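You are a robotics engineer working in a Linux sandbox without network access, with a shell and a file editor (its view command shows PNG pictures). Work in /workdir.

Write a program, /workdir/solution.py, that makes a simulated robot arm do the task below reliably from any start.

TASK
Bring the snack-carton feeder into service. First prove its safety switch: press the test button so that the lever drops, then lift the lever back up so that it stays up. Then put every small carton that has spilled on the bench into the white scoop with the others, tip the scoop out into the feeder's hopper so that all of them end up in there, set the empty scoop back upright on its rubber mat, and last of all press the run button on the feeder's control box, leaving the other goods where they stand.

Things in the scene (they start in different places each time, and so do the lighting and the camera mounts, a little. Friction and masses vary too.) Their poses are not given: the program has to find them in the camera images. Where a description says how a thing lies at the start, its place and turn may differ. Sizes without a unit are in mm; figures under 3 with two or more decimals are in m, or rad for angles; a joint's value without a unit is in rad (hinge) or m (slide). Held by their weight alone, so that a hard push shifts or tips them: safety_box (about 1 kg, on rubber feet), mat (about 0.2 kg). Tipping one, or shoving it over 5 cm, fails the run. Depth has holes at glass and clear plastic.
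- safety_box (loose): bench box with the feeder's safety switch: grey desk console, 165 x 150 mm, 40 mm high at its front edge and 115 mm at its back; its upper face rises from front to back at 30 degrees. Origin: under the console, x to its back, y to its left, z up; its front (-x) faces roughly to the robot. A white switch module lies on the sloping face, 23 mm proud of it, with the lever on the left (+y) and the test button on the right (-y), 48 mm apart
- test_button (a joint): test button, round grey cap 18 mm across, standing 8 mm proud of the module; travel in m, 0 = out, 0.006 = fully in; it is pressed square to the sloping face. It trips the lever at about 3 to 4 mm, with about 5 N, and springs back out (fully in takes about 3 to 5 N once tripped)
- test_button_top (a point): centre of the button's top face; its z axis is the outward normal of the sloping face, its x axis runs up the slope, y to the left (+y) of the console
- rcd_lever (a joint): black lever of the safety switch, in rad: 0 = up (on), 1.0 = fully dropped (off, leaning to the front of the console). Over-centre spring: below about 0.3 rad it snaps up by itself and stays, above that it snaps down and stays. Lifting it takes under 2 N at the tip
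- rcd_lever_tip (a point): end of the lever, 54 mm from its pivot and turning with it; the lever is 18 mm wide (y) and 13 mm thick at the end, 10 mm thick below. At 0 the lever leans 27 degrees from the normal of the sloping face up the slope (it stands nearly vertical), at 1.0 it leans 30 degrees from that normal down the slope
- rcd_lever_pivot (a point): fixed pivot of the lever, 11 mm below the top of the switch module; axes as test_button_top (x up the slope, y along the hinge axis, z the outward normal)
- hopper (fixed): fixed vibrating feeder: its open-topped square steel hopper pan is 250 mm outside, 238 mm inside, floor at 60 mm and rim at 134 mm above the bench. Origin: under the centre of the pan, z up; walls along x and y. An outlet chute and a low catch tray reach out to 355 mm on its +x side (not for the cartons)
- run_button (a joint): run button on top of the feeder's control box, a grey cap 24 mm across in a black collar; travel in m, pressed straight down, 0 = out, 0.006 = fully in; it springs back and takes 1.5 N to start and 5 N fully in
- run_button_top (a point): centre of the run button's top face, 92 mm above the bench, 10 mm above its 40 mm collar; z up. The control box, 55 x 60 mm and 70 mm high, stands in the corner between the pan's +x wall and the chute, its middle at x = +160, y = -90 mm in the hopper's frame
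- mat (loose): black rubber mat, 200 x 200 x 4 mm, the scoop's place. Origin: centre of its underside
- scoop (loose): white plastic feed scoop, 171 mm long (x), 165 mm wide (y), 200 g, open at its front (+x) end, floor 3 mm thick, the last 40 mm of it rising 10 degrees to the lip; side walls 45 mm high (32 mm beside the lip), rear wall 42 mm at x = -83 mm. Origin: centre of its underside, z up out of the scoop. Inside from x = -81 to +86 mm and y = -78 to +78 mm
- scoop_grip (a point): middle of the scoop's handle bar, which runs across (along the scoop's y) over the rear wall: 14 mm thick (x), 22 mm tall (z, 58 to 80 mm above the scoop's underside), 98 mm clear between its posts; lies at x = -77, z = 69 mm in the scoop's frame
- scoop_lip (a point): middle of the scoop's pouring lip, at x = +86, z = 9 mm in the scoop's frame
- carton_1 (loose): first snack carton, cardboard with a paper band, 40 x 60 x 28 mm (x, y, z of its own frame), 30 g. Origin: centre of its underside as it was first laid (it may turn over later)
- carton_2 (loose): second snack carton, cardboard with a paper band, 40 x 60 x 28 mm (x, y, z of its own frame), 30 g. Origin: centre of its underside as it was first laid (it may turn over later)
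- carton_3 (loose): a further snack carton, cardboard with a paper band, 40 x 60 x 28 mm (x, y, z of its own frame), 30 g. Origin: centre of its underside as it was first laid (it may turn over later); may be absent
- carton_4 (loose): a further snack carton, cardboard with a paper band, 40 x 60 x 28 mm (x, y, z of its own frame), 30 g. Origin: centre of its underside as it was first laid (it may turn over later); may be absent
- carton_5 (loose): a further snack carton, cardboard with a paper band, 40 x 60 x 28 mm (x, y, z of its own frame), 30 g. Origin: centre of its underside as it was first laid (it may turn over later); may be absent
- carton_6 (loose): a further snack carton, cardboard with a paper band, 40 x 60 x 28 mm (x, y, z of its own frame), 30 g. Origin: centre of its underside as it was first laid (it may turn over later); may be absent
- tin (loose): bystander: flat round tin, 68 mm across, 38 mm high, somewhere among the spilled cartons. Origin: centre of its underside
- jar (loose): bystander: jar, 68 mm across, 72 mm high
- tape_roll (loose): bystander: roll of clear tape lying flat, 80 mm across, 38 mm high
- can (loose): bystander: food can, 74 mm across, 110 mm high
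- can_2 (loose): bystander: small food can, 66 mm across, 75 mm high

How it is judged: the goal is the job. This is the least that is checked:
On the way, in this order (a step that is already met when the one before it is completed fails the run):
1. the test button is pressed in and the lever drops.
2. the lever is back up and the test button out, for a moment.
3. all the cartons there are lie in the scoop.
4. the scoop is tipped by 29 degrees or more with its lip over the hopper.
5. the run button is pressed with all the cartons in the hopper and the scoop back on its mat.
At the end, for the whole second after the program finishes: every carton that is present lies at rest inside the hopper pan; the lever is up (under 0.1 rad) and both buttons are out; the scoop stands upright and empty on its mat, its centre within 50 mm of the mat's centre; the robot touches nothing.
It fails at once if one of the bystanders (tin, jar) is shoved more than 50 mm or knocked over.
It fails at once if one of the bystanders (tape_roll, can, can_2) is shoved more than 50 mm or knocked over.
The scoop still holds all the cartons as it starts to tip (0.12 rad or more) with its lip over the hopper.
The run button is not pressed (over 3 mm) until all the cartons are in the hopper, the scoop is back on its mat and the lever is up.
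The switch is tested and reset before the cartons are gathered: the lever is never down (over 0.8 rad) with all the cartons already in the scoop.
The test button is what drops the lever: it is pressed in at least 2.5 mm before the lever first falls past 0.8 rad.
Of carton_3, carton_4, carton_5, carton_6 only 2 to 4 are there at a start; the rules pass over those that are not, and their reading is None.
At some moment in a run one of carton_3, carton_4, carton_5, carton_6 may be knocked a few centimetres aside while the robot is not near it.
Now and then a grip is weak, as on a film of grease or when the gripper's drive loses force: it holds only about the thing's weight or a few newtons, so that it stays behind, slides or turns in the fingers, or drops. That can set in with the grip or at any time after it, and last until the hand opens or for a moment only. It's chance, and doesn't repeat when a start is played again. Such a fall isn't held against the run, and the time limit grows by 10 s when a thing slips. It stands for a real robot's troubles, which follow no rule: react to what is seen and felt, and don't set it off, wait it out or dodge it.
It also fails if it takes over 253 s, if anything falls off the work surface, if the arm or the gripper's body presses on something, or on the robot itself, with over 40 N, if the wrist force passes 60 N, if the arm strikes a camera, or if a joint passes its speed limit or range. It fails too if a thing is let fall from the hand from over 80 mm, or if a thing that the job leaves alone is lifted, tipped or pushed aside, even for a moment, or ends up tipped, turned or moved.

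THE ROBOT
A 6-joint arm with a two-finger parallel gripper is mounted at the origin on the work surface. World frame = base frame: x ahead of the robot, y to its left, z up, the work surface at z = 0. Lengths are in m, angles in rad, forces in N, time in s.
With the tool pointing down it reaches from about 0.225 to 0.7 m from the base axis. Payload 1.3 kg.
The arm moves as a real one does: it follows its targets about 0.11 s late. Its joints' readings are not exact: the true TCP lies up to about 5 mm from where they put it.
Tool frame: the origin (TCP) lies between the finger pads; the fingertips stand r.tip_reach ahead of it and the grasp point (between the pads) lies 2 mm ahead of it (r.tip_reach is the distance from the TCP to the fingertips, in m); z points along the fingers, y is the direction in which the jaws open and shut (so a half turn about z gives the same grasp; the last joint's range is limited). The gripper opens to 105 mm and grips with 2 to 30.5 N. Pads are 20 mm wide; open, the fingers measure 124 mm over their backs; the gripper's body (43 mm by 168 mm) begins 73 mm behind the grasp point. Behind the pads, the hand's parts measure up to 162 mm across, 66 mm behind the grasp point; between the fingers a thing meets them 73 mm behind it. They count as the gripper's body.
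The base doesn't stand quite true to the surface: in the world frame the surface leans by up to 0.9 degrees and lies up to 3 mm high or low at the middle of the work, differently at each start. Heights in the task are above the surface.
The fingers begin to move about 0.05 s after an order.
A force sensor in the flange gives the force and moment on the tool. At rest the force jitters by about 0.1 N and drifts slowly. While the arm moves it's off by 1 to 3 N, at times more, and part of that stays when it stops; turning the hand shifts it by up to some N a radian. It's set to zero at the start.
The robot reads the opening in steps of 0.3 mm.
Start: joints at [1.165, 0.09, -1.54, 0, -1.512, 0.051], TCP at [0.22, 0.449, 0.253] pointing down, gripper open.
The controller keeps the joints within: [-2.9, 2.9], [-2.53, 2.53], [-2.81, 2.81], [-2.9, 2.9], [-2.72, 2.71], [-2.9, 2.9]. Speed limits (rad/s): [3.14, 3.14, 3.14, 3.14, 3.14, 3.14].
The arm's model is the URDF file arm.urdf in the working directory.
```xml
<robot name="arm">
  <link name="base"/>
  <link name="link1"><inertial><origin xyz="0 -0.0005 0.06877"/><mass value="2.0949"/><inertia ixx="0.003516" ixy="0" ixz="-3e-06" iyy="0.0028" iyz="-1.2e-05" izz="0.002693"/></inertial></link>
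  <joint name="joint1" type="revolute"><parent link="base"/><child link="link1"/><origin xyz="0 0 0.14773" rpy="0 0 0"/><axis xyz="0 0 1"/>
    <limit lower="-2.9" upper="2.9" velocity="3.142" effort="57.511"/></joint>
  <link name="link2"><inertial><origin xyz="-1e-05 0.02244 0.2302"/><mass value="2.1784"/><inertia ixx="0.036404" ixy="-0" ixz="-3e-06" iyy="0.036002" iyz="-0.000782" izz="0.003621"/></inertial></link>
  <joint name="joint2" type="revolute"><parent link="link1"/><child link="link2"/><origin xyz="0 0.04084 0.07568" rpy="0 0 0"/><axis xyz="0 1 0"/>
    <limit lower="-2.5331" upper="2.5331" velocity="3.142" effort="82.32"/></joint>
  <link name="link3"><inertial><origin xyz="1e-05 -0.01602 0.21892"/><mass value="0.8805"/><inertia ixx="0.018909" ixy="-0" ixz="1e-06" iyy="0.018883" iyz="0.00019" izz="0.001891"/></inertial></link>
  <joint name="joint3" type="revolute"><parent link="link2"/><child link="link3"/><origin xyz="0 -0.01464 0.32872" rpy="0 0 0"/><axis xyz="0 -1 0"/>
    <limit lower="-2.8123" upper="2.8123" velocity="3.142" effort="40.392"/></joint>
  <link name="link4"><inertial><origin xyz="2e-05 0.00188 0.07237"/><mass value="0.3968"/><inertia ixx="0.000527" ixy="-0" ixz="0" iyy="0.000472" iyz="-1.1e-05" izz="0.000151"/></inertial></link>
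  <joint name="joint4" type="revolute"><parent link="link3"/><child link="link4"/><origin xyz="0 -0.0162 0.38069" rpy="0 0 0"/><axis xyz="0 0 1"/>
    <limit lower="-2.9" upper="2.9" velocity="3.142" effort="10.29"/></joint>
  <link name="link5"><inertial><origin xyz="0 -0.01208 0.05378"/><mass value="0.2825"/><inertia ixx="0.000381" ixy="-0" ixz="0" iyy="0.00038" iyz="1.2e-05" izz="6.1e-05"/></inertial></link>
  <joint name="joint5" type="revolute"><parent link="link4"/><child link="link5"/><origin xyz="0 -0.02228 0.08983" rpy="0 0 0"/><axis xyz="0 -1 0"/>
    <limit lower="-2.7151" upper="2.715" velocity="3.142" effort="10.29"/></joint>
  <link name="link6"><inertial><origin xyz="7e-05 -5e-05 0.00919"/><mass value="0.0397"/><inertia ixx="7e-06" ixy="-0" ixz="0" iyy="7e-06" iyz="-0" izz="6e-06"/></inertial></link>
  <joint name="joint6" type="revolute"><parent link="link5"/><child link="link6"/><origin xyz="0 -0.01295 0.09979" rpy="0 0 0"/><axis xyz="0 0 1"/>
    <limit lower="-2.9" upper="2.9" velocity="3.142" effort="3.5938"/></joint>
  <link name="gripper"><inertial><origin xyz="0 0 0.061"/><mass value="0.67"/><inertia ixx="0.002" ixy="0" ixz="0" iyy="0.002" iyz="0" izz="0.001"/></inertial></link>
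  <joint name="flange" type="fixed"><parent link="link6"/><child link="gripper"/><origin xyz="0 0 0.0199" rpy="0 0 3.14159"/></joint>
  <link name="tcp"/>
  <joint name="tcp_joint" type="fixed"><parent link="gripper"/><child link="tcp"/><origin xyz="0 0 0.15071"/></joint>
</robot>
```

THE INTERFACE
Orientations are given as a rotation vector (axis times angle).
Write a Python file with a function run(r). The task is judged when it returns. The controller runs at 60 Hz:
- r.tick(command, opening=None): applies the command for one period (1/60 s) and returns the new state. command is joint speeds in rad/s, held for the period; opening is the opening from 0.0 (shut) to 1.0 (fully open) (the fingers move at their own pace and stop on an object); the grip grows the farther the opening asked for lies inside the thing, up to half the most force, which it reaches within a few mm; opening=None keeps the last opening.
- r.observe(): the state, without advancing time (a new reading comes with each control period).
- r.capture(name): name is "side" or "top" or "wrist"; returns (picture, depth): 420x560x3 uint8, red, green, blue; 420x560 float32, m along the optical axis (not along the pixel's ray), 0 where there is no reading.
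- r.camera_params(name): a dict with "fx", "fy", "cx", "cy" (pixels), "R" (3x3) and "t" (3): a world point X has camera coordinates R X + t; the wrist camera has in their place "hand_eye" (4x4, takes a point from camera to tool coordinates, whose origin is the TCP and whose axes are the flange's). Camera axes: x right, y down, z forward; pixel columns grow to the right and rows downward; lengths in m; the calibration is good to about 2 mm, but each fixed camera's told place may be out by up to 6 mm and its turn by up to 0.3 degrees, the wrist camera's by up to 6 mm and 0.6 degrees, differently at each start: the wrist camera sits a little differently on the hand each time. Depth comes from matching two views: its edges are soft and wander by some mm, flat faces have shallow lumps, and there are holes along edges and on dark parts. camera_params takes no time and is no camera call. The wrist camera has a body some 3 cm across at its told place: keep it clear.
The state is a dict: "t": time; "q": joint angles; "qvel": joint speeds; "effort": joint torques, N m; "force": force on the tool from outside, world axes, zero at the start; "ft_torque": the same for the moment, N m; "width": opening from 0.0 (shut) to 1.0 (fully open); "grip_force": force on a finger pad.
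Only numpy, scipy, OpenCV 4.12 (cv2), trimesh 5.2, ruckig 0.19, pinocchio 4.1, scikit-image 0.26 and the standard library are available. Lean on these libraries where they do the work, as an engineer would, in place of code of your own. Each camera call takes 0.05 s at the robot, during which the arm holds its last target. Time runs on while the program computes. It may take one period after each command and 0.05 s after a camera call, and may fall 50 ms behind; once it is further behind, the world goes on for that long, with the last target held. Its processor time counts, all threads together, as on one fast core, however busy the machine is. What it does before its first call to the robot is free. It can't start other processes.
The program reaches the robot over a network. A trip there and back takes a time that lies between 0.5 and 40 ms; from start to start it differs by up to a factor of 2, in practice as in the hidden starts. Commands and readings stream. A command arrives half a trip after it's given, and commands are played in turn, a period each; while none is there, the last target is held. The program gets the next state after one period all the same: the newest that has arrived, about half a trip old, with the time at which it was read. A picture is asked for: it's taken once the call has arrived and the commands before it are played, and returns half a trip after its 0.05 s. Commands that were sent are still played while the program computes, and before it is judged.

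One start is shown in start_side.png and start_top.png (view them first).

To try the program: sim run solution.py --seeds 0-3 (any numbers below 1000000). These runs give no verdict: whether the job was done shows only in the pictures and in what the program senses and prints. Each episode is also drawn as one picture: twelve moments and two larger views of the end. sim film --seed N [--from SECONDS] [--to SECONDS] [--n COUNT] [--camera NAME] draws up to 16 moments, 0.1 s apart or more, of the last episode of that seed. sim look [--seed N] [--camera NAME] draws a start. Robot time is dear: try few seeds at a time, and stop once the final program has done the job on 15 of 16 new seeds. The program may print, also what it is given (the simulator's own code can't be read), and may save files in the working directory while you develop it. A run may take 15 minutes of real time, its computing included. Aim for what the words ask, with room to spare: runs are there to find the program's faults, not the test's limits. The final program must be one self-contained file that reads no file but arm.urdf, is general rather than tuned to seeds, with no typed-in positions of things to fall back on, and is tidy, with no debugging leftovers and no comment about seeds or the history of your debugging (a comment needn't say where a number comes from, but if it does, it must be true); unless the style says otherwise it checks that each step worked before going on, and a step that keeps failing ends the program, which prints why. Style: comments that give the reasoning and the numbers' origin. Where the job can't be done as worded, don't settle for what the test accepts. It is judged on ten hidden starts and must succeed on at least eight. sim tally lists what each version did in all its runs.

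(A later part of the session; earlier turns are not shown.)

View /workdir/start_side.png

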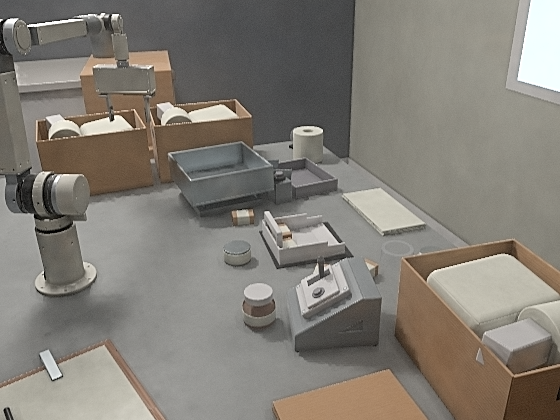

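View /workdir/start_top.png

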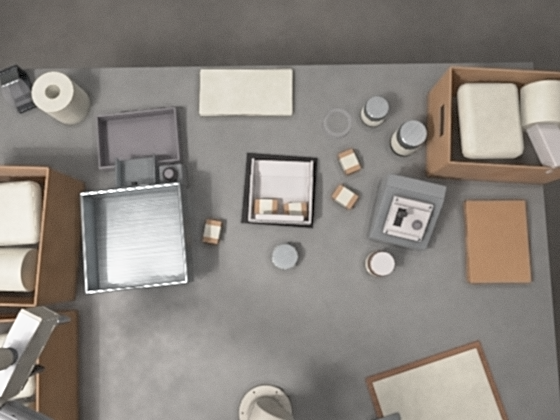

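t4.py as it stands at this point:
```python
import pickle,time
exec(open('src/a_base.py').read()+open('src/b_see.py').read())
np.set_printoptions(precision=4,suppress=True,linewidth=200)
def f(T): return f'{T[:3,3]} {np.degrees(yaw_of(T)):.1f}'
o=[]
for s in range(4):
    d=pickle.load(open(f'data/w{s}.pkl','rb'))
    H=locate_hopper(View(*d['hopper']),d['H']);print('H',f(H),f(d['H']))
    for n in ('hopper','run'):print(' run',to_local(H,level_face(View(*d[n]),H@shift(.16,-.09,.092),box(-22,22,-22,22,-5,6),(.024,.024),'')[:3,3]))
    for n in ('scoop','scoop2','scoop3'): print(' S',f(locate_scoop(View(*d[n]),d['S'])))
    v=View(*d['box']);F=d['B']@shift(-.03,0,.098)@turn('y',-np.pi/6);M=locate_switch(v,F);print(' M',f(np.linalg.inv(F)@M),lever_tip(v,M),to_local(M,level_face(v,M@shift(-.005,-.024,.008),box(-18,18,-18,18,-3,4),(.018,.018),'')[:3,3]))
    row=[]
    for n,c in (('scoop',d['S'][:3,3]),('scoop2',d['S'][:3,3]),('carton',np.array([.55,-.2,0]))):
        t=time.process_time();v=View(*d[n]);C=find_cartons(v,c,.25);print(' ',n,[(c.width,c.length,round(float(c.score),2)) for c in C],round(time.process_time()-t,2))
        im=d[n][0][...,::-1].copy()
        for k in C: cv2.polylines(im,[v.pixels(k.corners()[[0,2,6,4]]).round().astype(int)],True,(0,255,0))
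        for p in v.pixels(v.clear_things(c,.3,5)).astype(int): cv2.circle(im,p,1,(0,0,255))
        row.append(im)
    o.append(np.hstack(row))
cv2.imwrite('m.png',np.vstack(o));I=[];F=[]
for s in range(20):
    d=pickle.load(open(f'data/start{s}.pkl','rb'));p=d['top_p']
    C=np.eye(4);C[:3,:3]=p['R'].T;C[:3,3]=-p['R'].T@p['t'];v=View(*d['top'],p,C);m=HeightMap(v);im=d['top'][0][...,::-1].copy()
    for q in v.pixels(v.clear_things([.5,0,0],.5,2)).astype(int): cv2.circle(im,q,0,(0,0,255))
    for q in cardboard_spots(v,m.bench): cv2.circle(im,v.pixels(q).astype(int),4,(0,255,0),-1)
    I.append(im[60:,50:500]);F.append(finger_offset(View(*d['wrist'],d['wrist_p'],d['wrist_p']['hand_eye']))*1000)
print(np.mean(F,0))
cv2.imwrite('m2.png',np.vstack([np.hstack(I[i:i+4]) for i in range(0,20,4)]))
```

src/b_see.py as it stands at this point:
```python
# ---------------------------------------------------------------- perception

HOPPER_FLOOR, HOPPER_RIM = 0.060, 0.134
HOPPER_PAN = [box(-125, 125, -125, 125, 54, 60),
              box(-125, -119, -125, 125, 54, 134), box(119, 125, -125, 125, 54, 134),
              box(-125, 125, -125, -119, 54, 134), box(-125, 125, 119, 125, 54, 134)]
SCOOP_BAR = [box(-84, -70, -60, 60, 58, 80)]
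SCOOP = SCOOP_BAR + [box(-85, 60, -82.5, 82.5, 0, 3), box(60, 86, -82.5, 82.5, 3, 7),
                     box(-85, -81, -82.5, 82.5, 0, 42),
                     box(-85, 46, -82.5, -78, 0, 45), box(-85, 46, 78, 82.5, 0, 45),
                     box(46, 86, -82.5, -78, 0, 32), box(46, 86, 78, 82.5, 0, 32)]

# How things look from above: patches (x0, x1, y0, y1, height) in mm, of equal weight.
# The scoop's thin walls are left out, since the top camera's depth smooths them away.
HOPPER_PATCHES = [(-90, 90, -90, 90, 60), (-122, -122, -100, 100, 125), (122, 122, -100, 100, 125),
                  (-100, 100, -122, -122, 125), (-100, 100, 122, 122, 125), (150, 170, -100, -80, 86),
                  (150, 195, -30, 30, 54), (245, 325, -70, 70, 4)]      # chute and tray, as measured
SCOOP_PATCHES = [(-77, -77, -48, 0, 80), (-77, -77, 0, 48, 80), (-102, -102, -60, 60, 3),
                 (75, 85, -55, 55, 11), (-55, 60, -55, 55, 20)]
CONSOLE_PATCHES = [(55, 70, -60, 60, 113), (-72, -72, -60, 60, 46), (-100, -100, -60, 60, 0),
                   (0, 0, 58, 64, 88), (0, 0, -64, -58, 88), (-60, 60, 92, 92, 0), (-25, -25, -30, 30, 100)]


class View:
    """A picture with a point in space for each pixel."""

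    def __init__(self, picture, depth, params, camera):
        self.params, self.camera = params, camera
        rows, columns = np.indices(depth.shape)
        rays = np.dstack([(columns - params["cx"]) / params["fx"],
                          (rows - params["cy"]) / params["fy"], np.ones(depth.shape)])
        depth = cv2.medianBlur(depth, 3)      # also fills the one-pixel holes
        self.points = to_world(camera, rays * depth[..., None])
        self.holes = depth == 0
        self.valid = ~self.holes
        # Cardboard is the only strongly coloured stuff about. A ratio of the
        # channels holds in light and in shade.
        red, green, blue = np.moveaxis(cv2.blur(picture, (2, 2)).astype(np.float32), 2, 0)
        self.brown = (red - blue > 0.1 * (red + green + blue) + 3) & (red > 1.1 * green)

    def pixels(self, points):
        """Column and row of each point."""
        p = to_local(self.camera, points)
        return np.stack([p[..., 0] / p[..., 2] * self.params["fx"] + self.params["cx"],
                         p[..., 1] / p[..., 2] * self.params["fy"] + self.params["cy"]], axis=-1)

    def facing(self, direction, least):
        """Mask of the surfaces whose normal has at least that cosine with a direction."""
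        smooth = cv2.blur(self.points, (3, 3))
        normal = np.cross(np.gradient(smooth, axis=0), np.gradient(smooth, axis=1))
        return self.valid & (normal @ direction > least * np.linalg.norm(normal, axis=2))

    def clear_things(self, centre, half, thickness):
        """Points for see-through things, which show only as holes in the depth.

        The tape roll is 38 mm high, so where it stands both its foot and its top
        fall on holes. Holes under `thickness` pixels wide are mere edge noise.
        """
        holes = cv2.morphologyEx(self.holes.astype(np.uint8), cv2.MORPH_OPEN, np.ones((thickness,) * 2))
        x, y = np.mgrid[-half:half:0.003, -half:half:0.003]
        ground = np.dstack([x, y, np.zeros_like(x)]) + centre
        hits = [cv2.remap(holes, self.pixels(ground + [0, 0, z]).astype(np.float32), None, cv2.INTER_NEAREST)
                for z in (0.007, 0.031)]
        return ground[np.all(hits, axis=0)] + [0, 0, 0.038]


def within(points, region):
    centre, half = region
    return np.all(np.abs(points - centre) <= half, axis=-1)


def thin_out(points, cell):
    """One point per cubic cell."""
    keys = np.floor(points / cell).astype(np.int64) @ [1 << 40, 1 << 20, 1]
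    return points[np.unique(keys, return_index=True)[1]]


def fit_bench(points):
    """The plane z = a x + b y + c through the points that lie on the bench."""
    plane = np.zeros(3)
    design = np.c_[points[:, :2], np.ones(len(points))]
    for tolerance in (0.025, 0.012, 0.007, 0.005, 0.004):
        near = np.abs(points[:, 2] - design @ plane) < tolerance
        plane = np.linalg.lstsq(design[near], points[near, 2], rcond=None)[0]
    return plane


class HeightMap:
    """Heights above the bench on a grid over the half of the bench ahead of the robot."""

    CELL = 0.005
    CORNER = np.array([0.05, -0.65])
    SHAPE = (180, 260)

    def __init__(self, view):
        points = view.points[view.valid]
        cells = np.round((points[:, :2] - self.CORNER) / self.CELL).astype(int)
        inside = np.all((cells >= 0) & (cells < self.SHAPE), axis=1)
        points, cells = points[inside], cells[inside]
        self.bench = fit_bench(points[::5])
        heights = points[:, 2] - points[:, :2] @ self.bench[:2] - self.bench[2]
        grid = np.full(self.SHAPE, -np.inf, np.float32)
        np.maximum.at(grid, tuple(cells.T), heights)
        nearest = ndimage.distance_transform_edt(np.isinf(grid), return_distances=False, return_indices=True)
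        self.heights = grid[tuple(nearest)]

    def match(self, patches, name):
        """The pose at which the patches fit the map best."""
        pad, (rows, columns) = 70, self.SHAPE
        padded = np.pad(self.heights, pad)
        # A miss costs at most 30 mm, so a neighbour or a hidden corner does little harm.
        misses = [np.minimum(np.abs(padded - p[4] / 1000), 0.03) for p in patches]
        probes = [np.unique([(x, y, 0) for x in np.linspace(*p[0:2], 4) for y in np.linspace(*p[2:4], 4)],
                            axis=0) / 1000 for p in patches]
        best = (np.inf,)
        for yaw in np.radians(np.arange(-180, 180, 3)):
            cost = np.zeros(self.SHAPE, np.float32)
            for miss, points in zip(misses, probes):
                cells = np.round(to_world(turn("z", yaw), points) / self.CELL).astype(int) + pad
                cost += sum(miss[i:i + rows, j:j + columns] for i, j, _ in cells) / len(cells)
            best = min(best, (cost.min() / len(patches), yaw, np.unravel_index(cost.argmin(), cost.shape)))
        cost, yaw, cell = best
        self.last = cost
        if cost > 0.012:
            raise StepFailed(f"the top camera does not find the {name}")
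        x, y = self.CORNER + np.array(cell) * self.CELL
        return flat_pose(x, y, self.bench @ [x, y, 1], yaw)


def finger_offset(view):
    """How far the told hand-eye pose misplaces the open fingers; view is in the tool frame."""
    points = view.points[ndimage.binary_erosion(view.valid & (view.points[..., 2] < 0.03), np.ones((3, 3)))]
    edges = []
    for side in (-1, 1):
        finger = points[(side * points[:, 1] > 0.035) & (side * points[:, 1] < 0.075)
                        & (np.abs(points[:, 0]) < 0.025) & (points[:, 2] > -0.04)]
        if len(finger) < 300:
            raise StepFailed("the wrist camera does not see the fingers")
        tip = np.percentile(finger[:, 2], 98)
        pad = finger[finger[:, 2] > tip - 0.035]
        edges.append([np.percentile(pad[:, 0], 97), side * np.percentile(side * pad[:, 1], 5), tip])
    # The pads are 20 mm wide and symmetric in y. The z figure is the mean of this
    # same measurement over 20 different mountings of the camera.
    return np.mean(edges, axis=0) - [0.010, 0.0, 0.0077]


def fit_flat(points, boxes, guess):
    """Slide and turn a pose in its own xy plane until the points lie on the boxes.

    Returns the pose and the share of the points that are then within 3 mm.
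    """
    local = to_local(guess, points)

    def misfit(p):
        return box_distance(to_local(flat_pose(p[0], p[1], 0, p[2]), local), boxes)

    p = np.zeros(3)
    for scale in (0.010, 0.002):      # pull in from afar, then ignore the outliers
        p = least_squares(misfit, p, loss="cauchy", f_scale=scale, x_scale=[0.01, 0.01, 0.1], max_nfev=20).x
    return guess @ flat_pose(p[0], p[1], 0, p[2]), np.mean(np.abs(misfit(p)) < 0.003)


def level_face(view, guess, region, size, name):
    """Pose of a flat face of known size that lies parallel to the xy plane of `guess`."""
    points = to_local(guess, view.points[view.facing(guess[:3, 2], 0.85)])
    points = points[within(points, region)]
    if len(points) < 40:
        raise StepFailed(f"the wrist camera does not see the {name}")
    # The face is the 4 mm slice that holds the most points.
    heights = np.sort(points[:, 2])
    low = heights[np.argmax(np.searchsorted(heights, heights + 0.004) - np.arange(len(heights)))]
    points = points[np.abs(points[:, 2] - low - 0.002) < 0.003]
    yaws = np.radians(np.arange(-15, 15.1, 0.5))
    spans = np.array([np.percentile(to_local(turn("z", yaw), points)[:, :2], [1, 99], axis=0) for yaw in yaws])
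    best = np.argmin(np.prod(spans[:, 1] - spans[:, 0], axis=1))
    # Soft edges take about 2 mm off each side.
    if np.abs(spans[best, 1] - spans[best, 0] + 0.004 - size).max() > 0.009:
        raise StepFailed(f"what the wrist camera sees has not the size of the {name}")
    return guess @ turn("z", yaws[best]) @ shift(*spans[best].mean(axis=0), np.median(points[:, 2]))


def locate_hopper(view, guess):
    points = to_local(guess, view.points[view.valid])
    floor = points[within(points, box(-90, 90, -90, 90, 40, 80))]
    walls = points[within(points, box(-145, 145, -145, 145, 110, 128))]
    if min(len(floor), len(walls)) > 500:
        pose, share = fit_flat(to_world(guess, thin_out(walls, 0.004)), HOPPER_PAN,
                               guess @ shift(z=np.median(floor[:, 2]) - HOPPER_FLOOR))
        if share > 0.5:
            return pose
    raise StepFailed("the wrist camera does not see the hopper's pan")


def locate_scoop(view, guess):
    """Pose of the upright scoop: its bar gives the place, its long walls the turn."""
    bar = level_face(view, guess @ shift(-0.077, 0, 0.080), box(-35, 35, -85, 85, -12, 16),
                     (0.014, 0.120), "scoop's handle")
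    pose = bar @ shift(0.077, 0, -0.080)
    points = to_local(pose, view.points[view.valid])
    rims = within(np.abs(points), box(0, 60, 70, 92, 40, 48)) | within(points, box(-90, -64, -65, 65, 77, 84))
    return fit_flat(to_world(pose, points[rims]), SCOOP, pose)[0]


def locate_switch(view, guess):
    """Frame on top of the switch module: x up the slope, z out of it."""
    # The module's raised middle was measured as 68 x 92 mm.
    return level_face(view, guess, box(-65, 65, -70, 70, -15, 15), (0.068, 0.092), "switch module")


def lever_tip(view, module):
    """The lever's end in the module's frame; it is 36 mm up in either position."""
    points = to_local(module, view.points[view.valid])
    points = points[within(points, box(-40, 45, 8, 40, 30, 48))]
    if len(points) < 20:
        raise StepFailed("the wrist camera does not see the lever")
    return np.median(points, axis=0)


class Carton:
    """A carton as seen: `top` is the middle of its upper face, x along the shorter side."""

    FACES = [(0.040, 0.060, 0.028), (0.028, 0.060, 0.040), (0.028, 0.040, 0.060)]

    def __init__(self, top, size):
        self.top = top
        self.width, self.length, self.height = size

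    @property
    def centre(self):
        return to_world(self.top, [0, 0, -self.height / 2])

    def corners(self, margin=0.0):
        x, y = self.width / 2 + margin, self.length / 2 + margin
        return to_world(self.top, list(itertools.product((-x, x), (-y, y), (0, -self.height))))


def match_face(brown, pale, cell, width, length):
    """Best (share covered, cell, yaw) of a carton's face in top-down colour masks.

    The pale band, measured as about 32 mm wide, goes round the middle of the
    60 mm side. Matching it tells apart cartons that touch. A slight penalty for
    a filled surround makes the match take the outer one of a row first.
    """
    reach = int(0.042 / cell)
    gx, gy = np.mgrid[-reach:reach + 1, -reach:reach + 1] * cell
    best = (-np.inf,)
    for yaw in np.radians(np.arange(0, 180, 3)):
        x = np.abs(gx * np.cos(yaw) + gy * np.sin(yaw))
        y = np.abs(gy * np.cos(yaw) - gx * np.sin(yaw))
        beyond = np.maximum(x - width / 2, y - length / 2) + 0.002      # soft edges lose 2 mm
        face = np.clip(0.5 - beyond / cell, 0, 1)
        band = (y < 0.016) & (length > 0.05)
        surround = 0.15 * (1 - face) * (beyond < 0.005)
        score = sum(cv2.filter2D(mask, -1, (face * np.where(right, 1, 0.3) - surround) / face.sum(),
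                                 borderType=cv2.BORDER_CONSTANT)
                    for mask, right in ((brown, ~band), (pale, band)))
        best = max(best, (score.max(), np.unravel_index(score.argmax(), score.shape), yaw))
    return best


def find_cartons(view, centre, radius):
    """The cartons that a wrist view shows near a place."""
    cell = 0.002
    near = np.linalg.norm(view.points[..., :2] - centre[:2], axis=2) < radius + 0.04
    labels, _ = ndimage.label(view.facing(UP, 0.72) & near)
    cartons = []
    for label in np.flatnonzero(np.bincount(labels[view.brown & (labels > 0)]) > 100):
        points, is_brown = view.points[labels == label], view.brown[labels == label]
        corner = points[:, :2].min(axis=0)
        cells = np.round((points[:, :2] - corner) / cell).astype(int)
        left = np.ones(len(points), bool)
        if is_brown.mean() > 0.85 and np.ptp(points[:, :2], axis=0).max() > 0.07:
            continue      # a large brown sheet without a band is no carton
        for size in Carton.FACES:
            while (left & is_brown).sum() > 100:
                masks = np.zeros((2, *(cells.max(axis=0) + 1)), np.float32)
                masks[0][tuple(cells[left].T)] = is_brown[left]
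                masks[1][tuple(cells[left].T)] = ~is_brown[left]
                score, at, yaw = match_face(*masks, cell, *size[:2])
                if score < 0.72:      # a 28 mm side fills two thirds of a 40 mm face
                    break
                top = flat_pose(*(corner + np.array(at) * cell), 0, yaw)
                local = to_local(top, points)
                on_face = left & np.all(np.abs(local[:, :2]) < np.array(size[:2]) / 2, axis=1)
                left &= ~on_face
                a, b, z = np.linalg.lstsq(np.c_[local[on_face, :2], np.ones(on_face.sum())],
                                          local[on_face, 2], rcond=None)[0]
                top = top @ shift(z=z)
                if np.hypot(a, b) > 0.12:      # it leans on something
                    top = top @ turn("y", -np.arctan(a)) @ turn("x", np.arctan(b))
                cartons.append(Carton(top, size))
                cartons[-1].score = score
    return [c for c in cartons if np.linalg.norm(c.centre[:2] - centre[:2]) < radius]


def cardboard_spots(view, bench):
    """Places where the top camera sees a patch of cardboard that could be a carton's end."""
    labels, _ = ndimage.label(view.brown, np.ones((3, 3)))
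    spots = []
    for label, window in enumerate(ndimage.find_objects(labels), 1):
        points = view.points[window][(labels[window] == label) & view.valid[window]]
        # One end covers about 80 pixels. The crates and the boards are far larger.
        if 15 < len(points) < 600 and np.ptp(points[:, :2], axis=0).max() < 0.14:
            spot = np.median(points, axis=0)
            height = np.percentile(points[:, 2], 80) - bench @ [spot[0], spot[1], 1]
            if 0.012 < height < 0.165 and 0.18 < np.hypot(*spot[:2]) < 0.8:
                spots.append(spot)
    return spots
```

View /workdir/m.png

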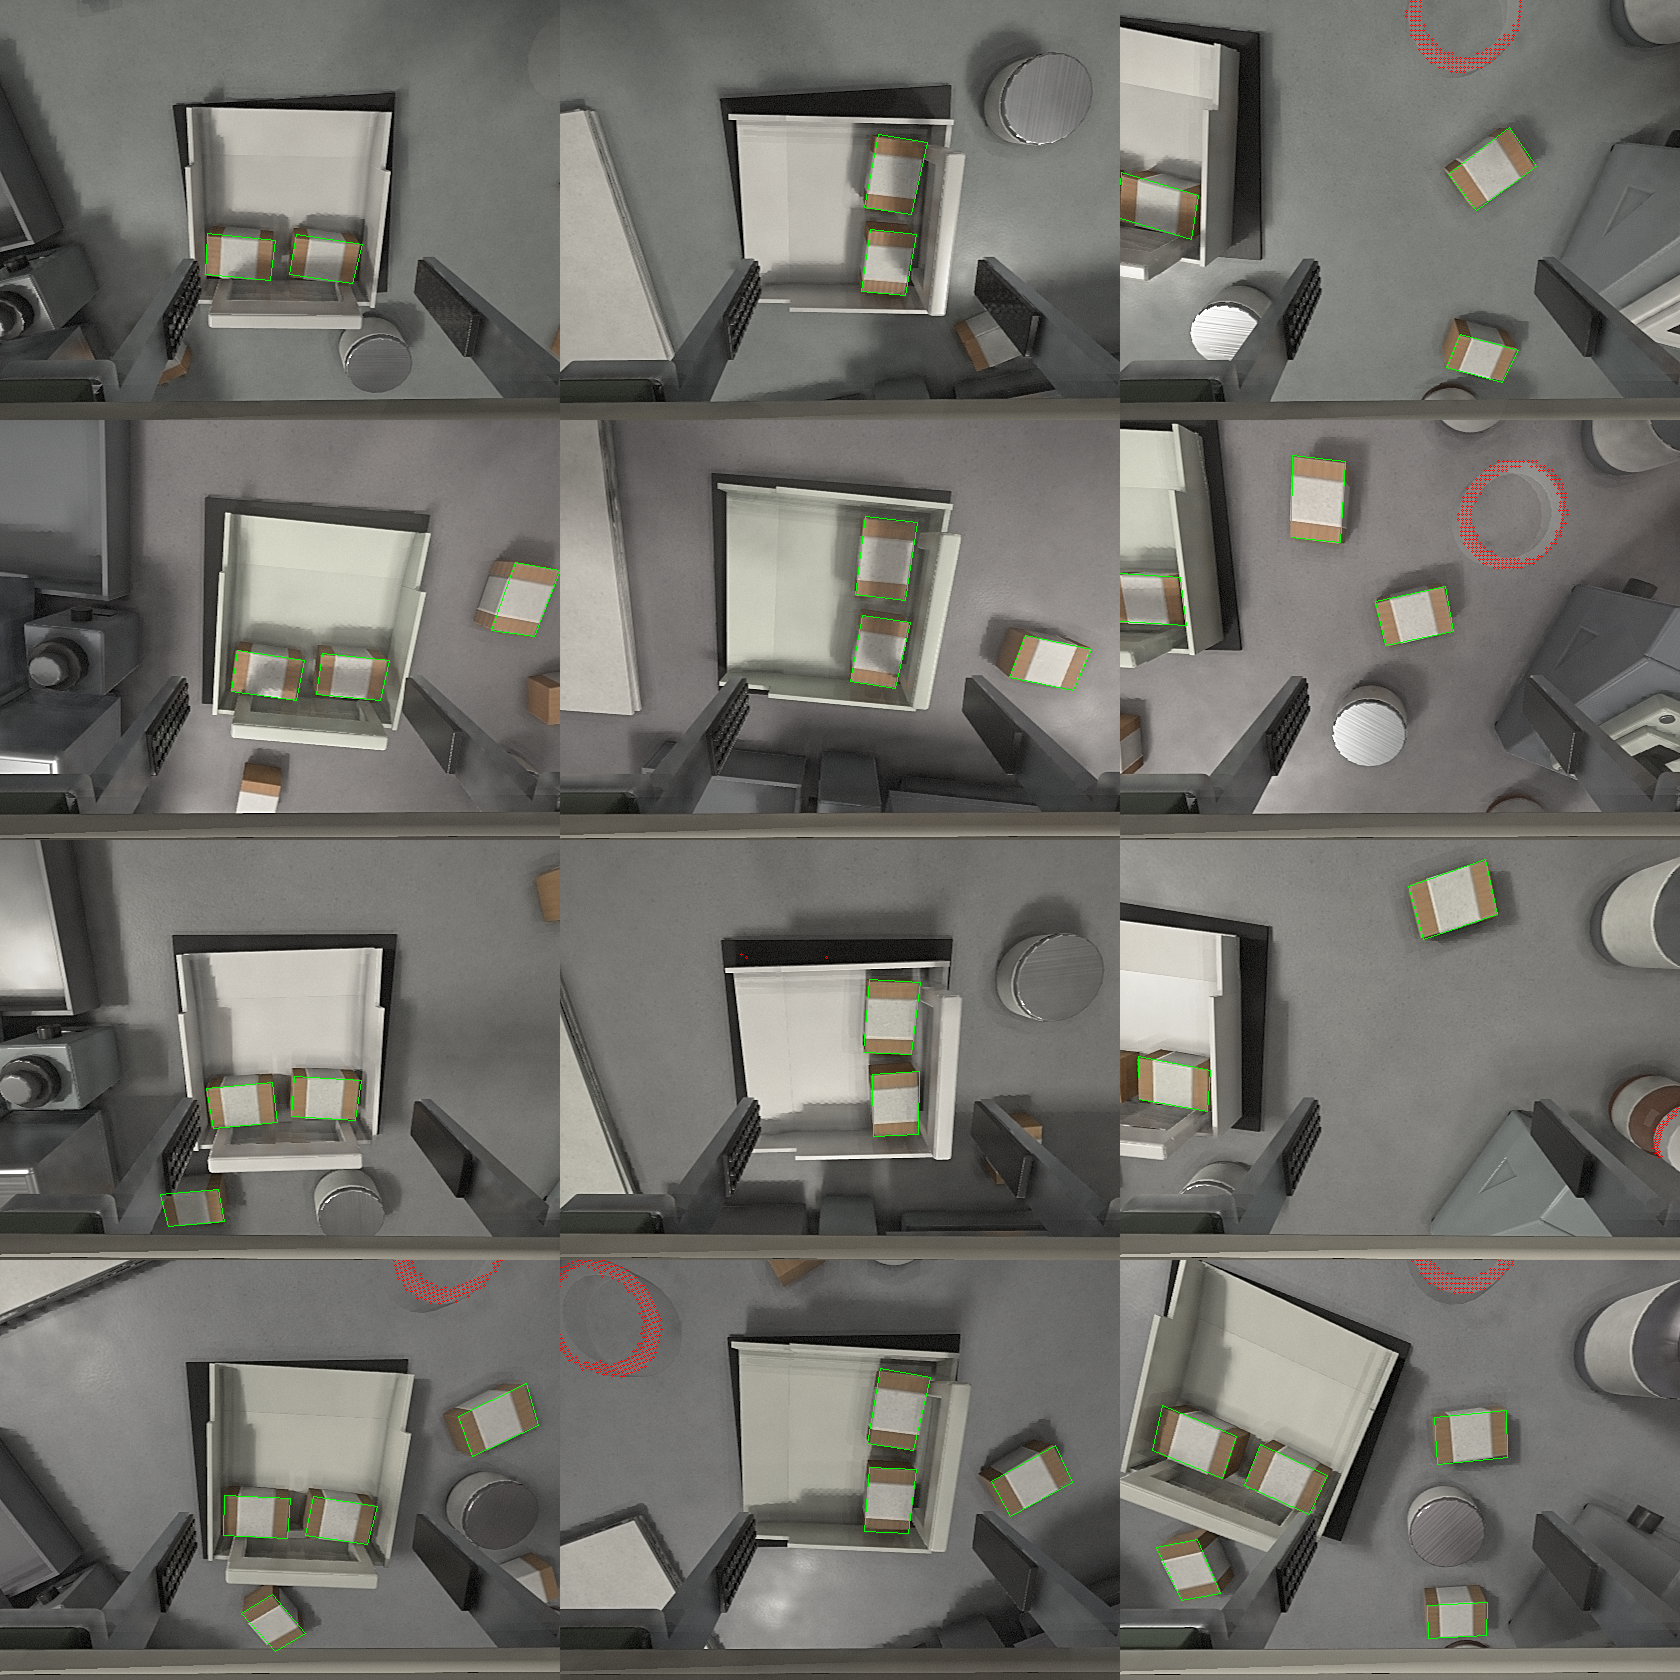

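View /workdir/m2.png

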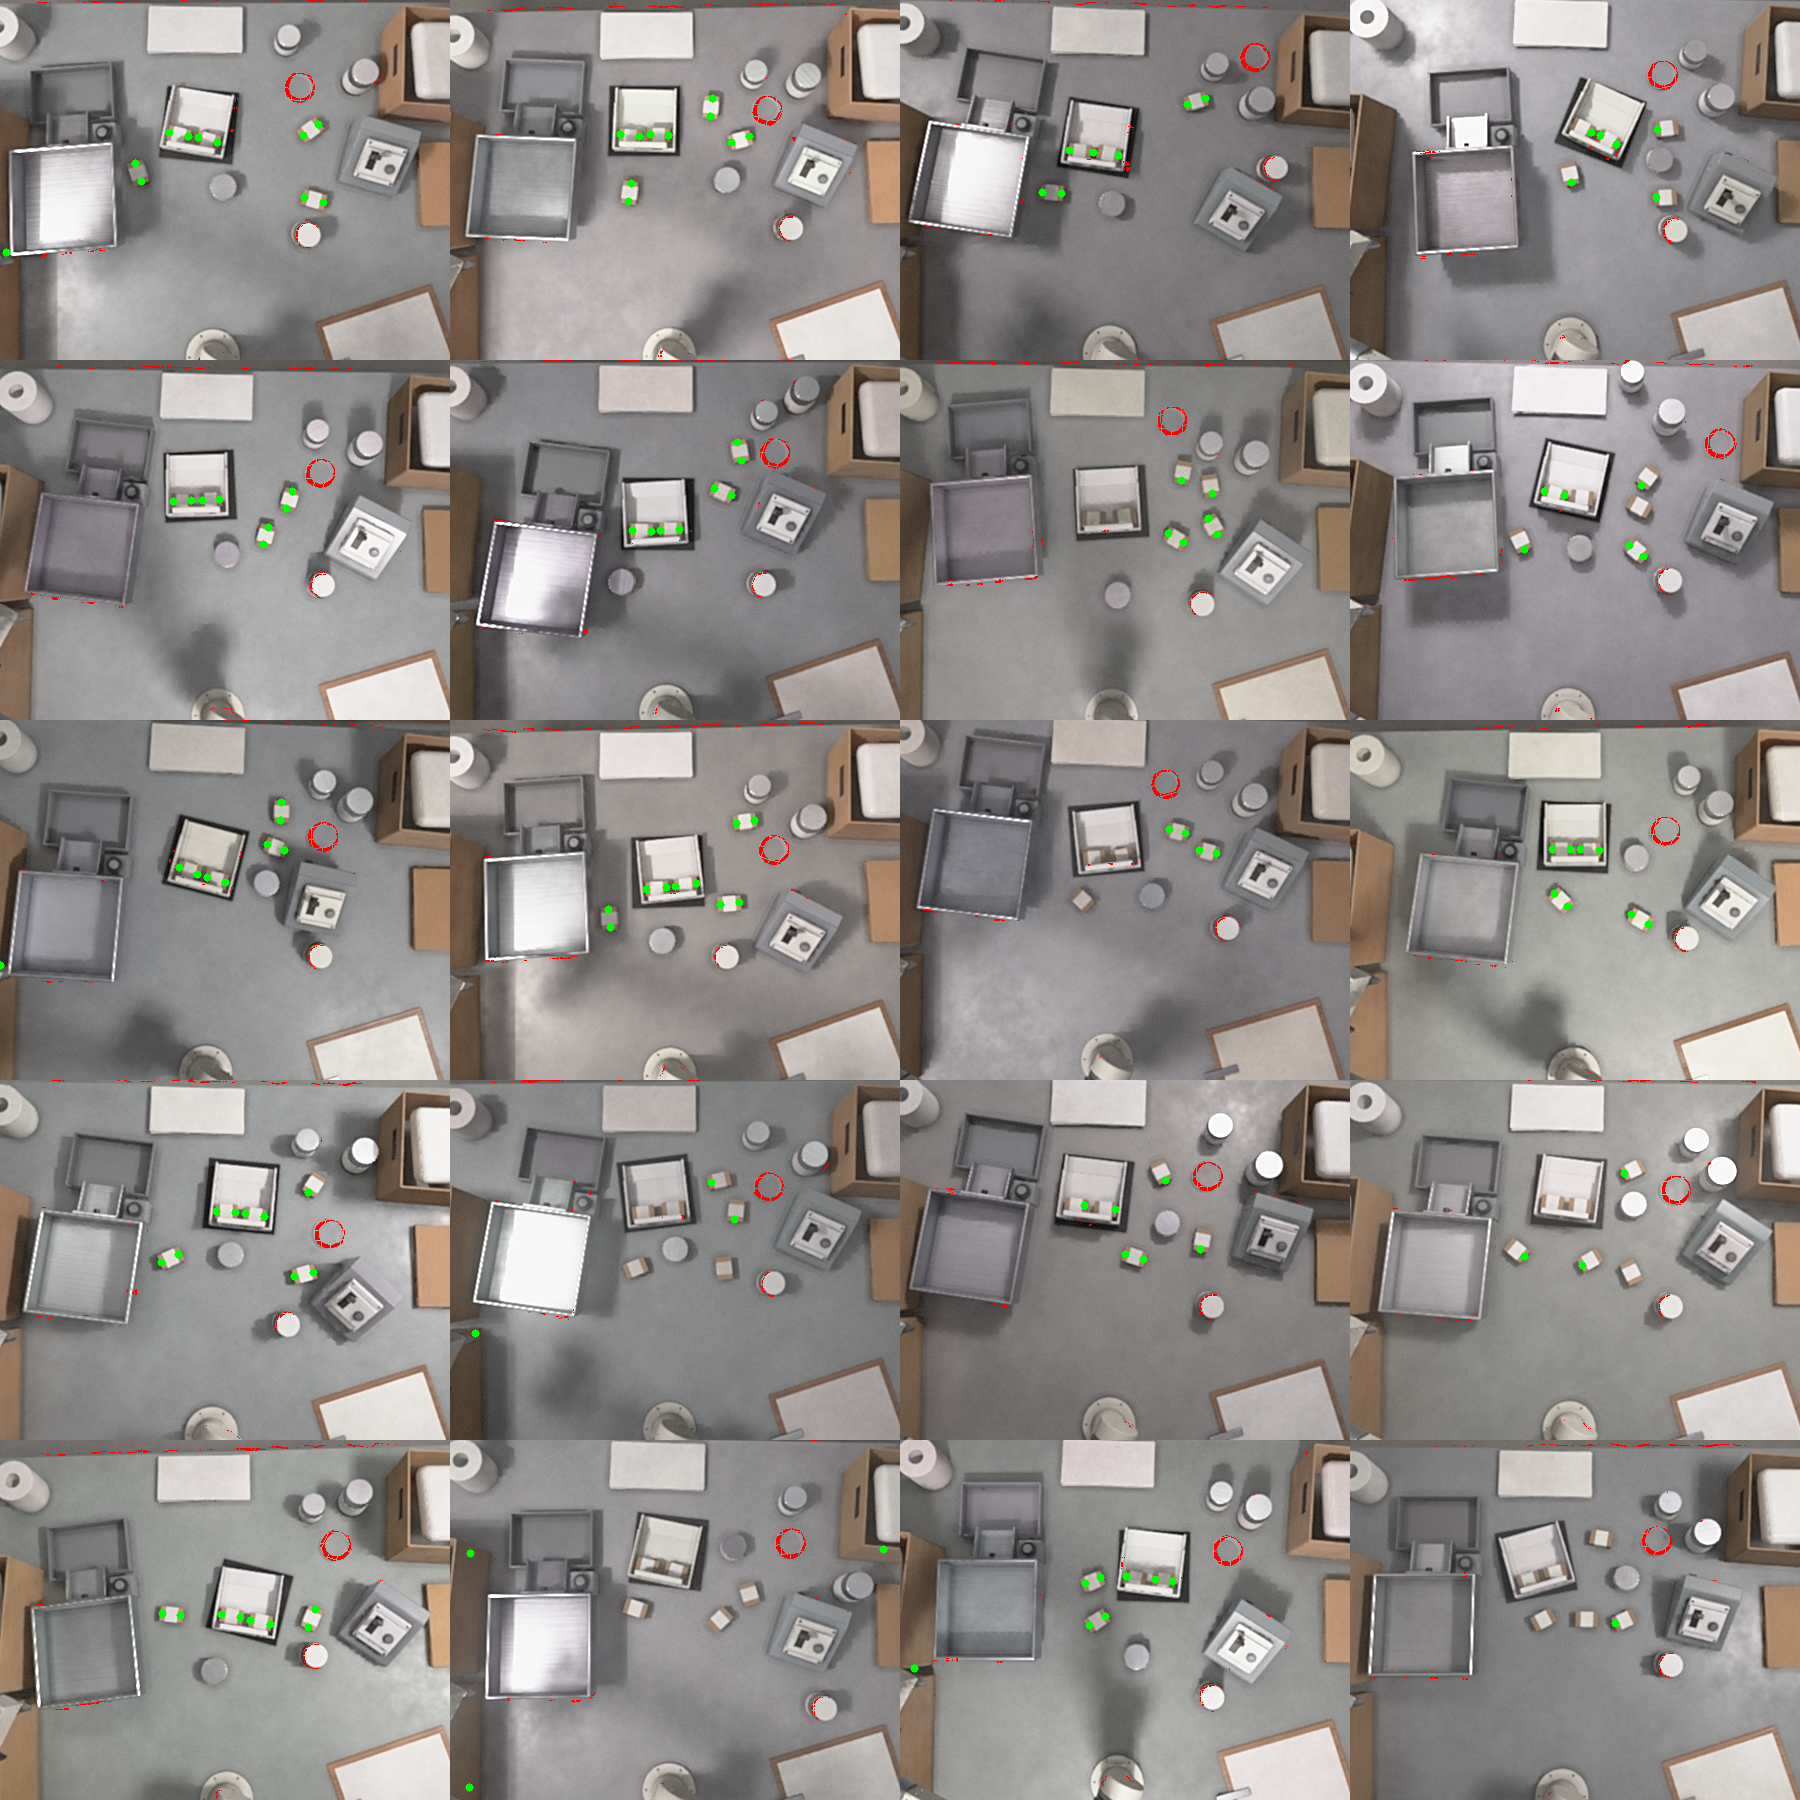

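```bash
cd /workdir; python - <<'E'
s=open('src/b_see.py').read()
a=s.index("        # Cardboard is the only");b=s.index("    def pixels")
s=s[:a]+'''        # Cardboard is the only warm-coloured stuff about. Once the light's tint is
        # taken out, a ratio of the channels holds in light and in shade.
        colour = cv2.blur(picture, (2, 2)).astype(np.float32)
        warmth = (colour[..., 0] - colour[..., 2]) / (colour.sum(axis=2) + 60)
        self.warmth = warmth - np.median(warmth[warmth < 0.06])
        self.brown = self.warmth > 0.07

'''+s[b:]
a=s.index("def cardboard_spots");
s=s[:a]+'''def cardboard_spots(view, relief):
    """Places where the top camera sees a patch of cardboard that could be a carton's end."""
    # From that far the colour of so small a patch is diluted, hence the low threshold.
    labels, _ = ndimage.label(view.warmth > 0.045, np.ones((3, 3)))
    spots = []
    for label, window in enumerate(ndimage.find_objects(labels), 1):
        points = view.points[window][(labels[window] == label) & view.valid[window]]
        # One end covers about 80 pixels. The crates and boards are far larger, and
        # a stray bit of a crate is known by the tall wall beside it.
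        if len(points) > 20 and np.ptp(points[:, :2], axis=0).max() < 0.14:
            spot = np.median(points, axis=0)
            height = np.percentile(points[:, 2], 80) - relief.ground(spot)[2]
            if height > 0.012 and 0.15 < np.hypot(*spot[:2]) < 0.8 and relief.tallest([spot], 0.035) < 0.16:
                spots.append(spot)
    return spots


'''
s=s.replace("box(-35, 35, -85, 85, -12, 16)","box(-35, 35, -100, 100, -12, 16)")
s=s.replace('''    """The cartons that a wrist view shows near a place."""''','''    """The cartons that a wrist view shows around a point on the bench."""''')
s=s.replace("view.facing(UP, 0.72) & near)","view.facing(UP, 0.72) & near & (view.points[..., 2] > centre[2] + 0.014))")
s=s.replace('''        self.heights = grid[tuple(nearest)]
''','''        self.heights = grid[tuple(nearest)]
        self.places = np.moveaxis(np.indices(self.SHAPE), 0, -1) * self.CELL + self.CORNER

    def ground(self, point):
        """The point of the bench under a point."""
        return np.array([point[0], point[1], self.bench @ [point[0], point[1], 1]])

    def tallest(self, path, radius):
        """The greatest height within a radius of any of the path's points."""
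        near = np.any([np.linalg.norm(self.places - p[:2], axis=2) < radius for p in path], axis=0)
        return float(self.heights[near].max(initial=0.0))
''')
s=s.replace('''        x, y = self.CORNER + np.array(cell) * self.CELL
        return flat_pose(x, y, self.bench @ [x, y, 1], yaw)''','''        return flat_pose(*self.ground(self.places[cell]), yaw)''')
open('src/b_see.py','w').write(s)
t=open('t4.py').read().replace("cardboard_spots(v,m.bench): cv2","cardboard_spots(v,m): u=v.pixels(q).astype(int);print(int(100*v.warmth[u[1]-2:u[1]+3,u[0]-2:u[0]+3].max()),end=' ');cv2")
open('t4.py','w').write(t)
E
python t4.py | grep -v '^ [SMr]'
```

View /workdir/m2.png

```text
H [0.4039 0.3533 0.0053] 4.4 [0.41  0.355 0.009] 3.0
  scoop [(0.04, 0.06, 0.93), (0.04, 0.06, 0.95)] 0.46
  scoop2 [(0.04, 0.06, 0.95), (0.04, 0.06, 0.94)] 0.25
  carton [(0.04, 0.06, 0.96), (0.04, 0.06, 0.94), (0.04, 0.06, 0.94)] 0.17
H [ 0.4412  0.3493 -0.0018] -3.5 [0.435  0.36   0.0001] -3.0
  scoop [(0.04, 0.06, 0.93), (0.04, 0.06, 0.93), (0.04, 0.06, 0.93)] 0.61
  scoop2 [(0.04, 0.06, 0.94), (0.04, 0.06, 0.94), (0.04, 0.06, 0.93)] 0.16
  carton [(0.04, 0.06, 0.95), (0.04, 0.06, 0.85), (0.04, 0.06, 0.95)] 0.17
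H [0.4402 0.3418 0.0003] -8.0 [0.445 0.35  0.002] -6.0
  scoop [(0.04, 0.06, 0.95), (0.04, 0.06, 0.93), (0.04, 0.06, 0.9)] 0.44
  scoop2 [(0.04, 0.06, 0.95), (0.04, 0.06, 0.94)] 0.12
  carton [(0.04, 0.06, 0.96), (0.04, 0.06, 0.94)] 0.12
H [ 0.37    0.2617 -0.0055] 5.3 [ 0.37  0.26 -0.  ] 6.0
  scoop [(0.04, 0.06, 0.95), (0.04, 0.06, 0.93), (0.04, 0.06, 0.94), (0.04, 0.06, 0.9)] 0.57
  scoop2 [(0.04, 0.06, 0.94), (0.04, 0.06, 0.94), (0.04, 0.06, 0.95)] 0.26
  carton [(0.04, 0.06, 0.94), (0.04, 0.06, 0.95), (0.04, 0.06, 0.94), (0.04, 0.06, 0.93), (0.04, 0.06, 0.92)] 0.25
11 11 13 12 11 13 11 11 12 11 10 11 10 11 11 10 11 11 10 10 9 11 11 10 10 9 10 10 9 10 9 10 9 10 10 10 9 10 10 10 10 11 10 11 10 11 10 10 10 10 9 8 9 10 9 8 8 8 8 9 9 9 9 9 11 10 10 9 9 9 9 9 10 10 10 11 12 11 11 11 9 11 9 10 9 8 9 9 10 8 9 10 10 10 10 8 9 9 9 9 9 10 11 10 11 10 10 10 10 10 12 10 10 10 11 10 10 11 9 10 9 9 9 9 8 10 9 9 9 9 8 9 8 8 8 9 8 9 9 9 7 8 8 8 8 8 8 8 8 9 8 8 10 10 11 11 8 10 11 9 8 8 8 8 9 9 9 9 9 9 9 10 9 9 9 10 9 9 9 9 8 8 8 9 9 9 9 10 9 [ 0.1891 -0.1838  0.2808]
```

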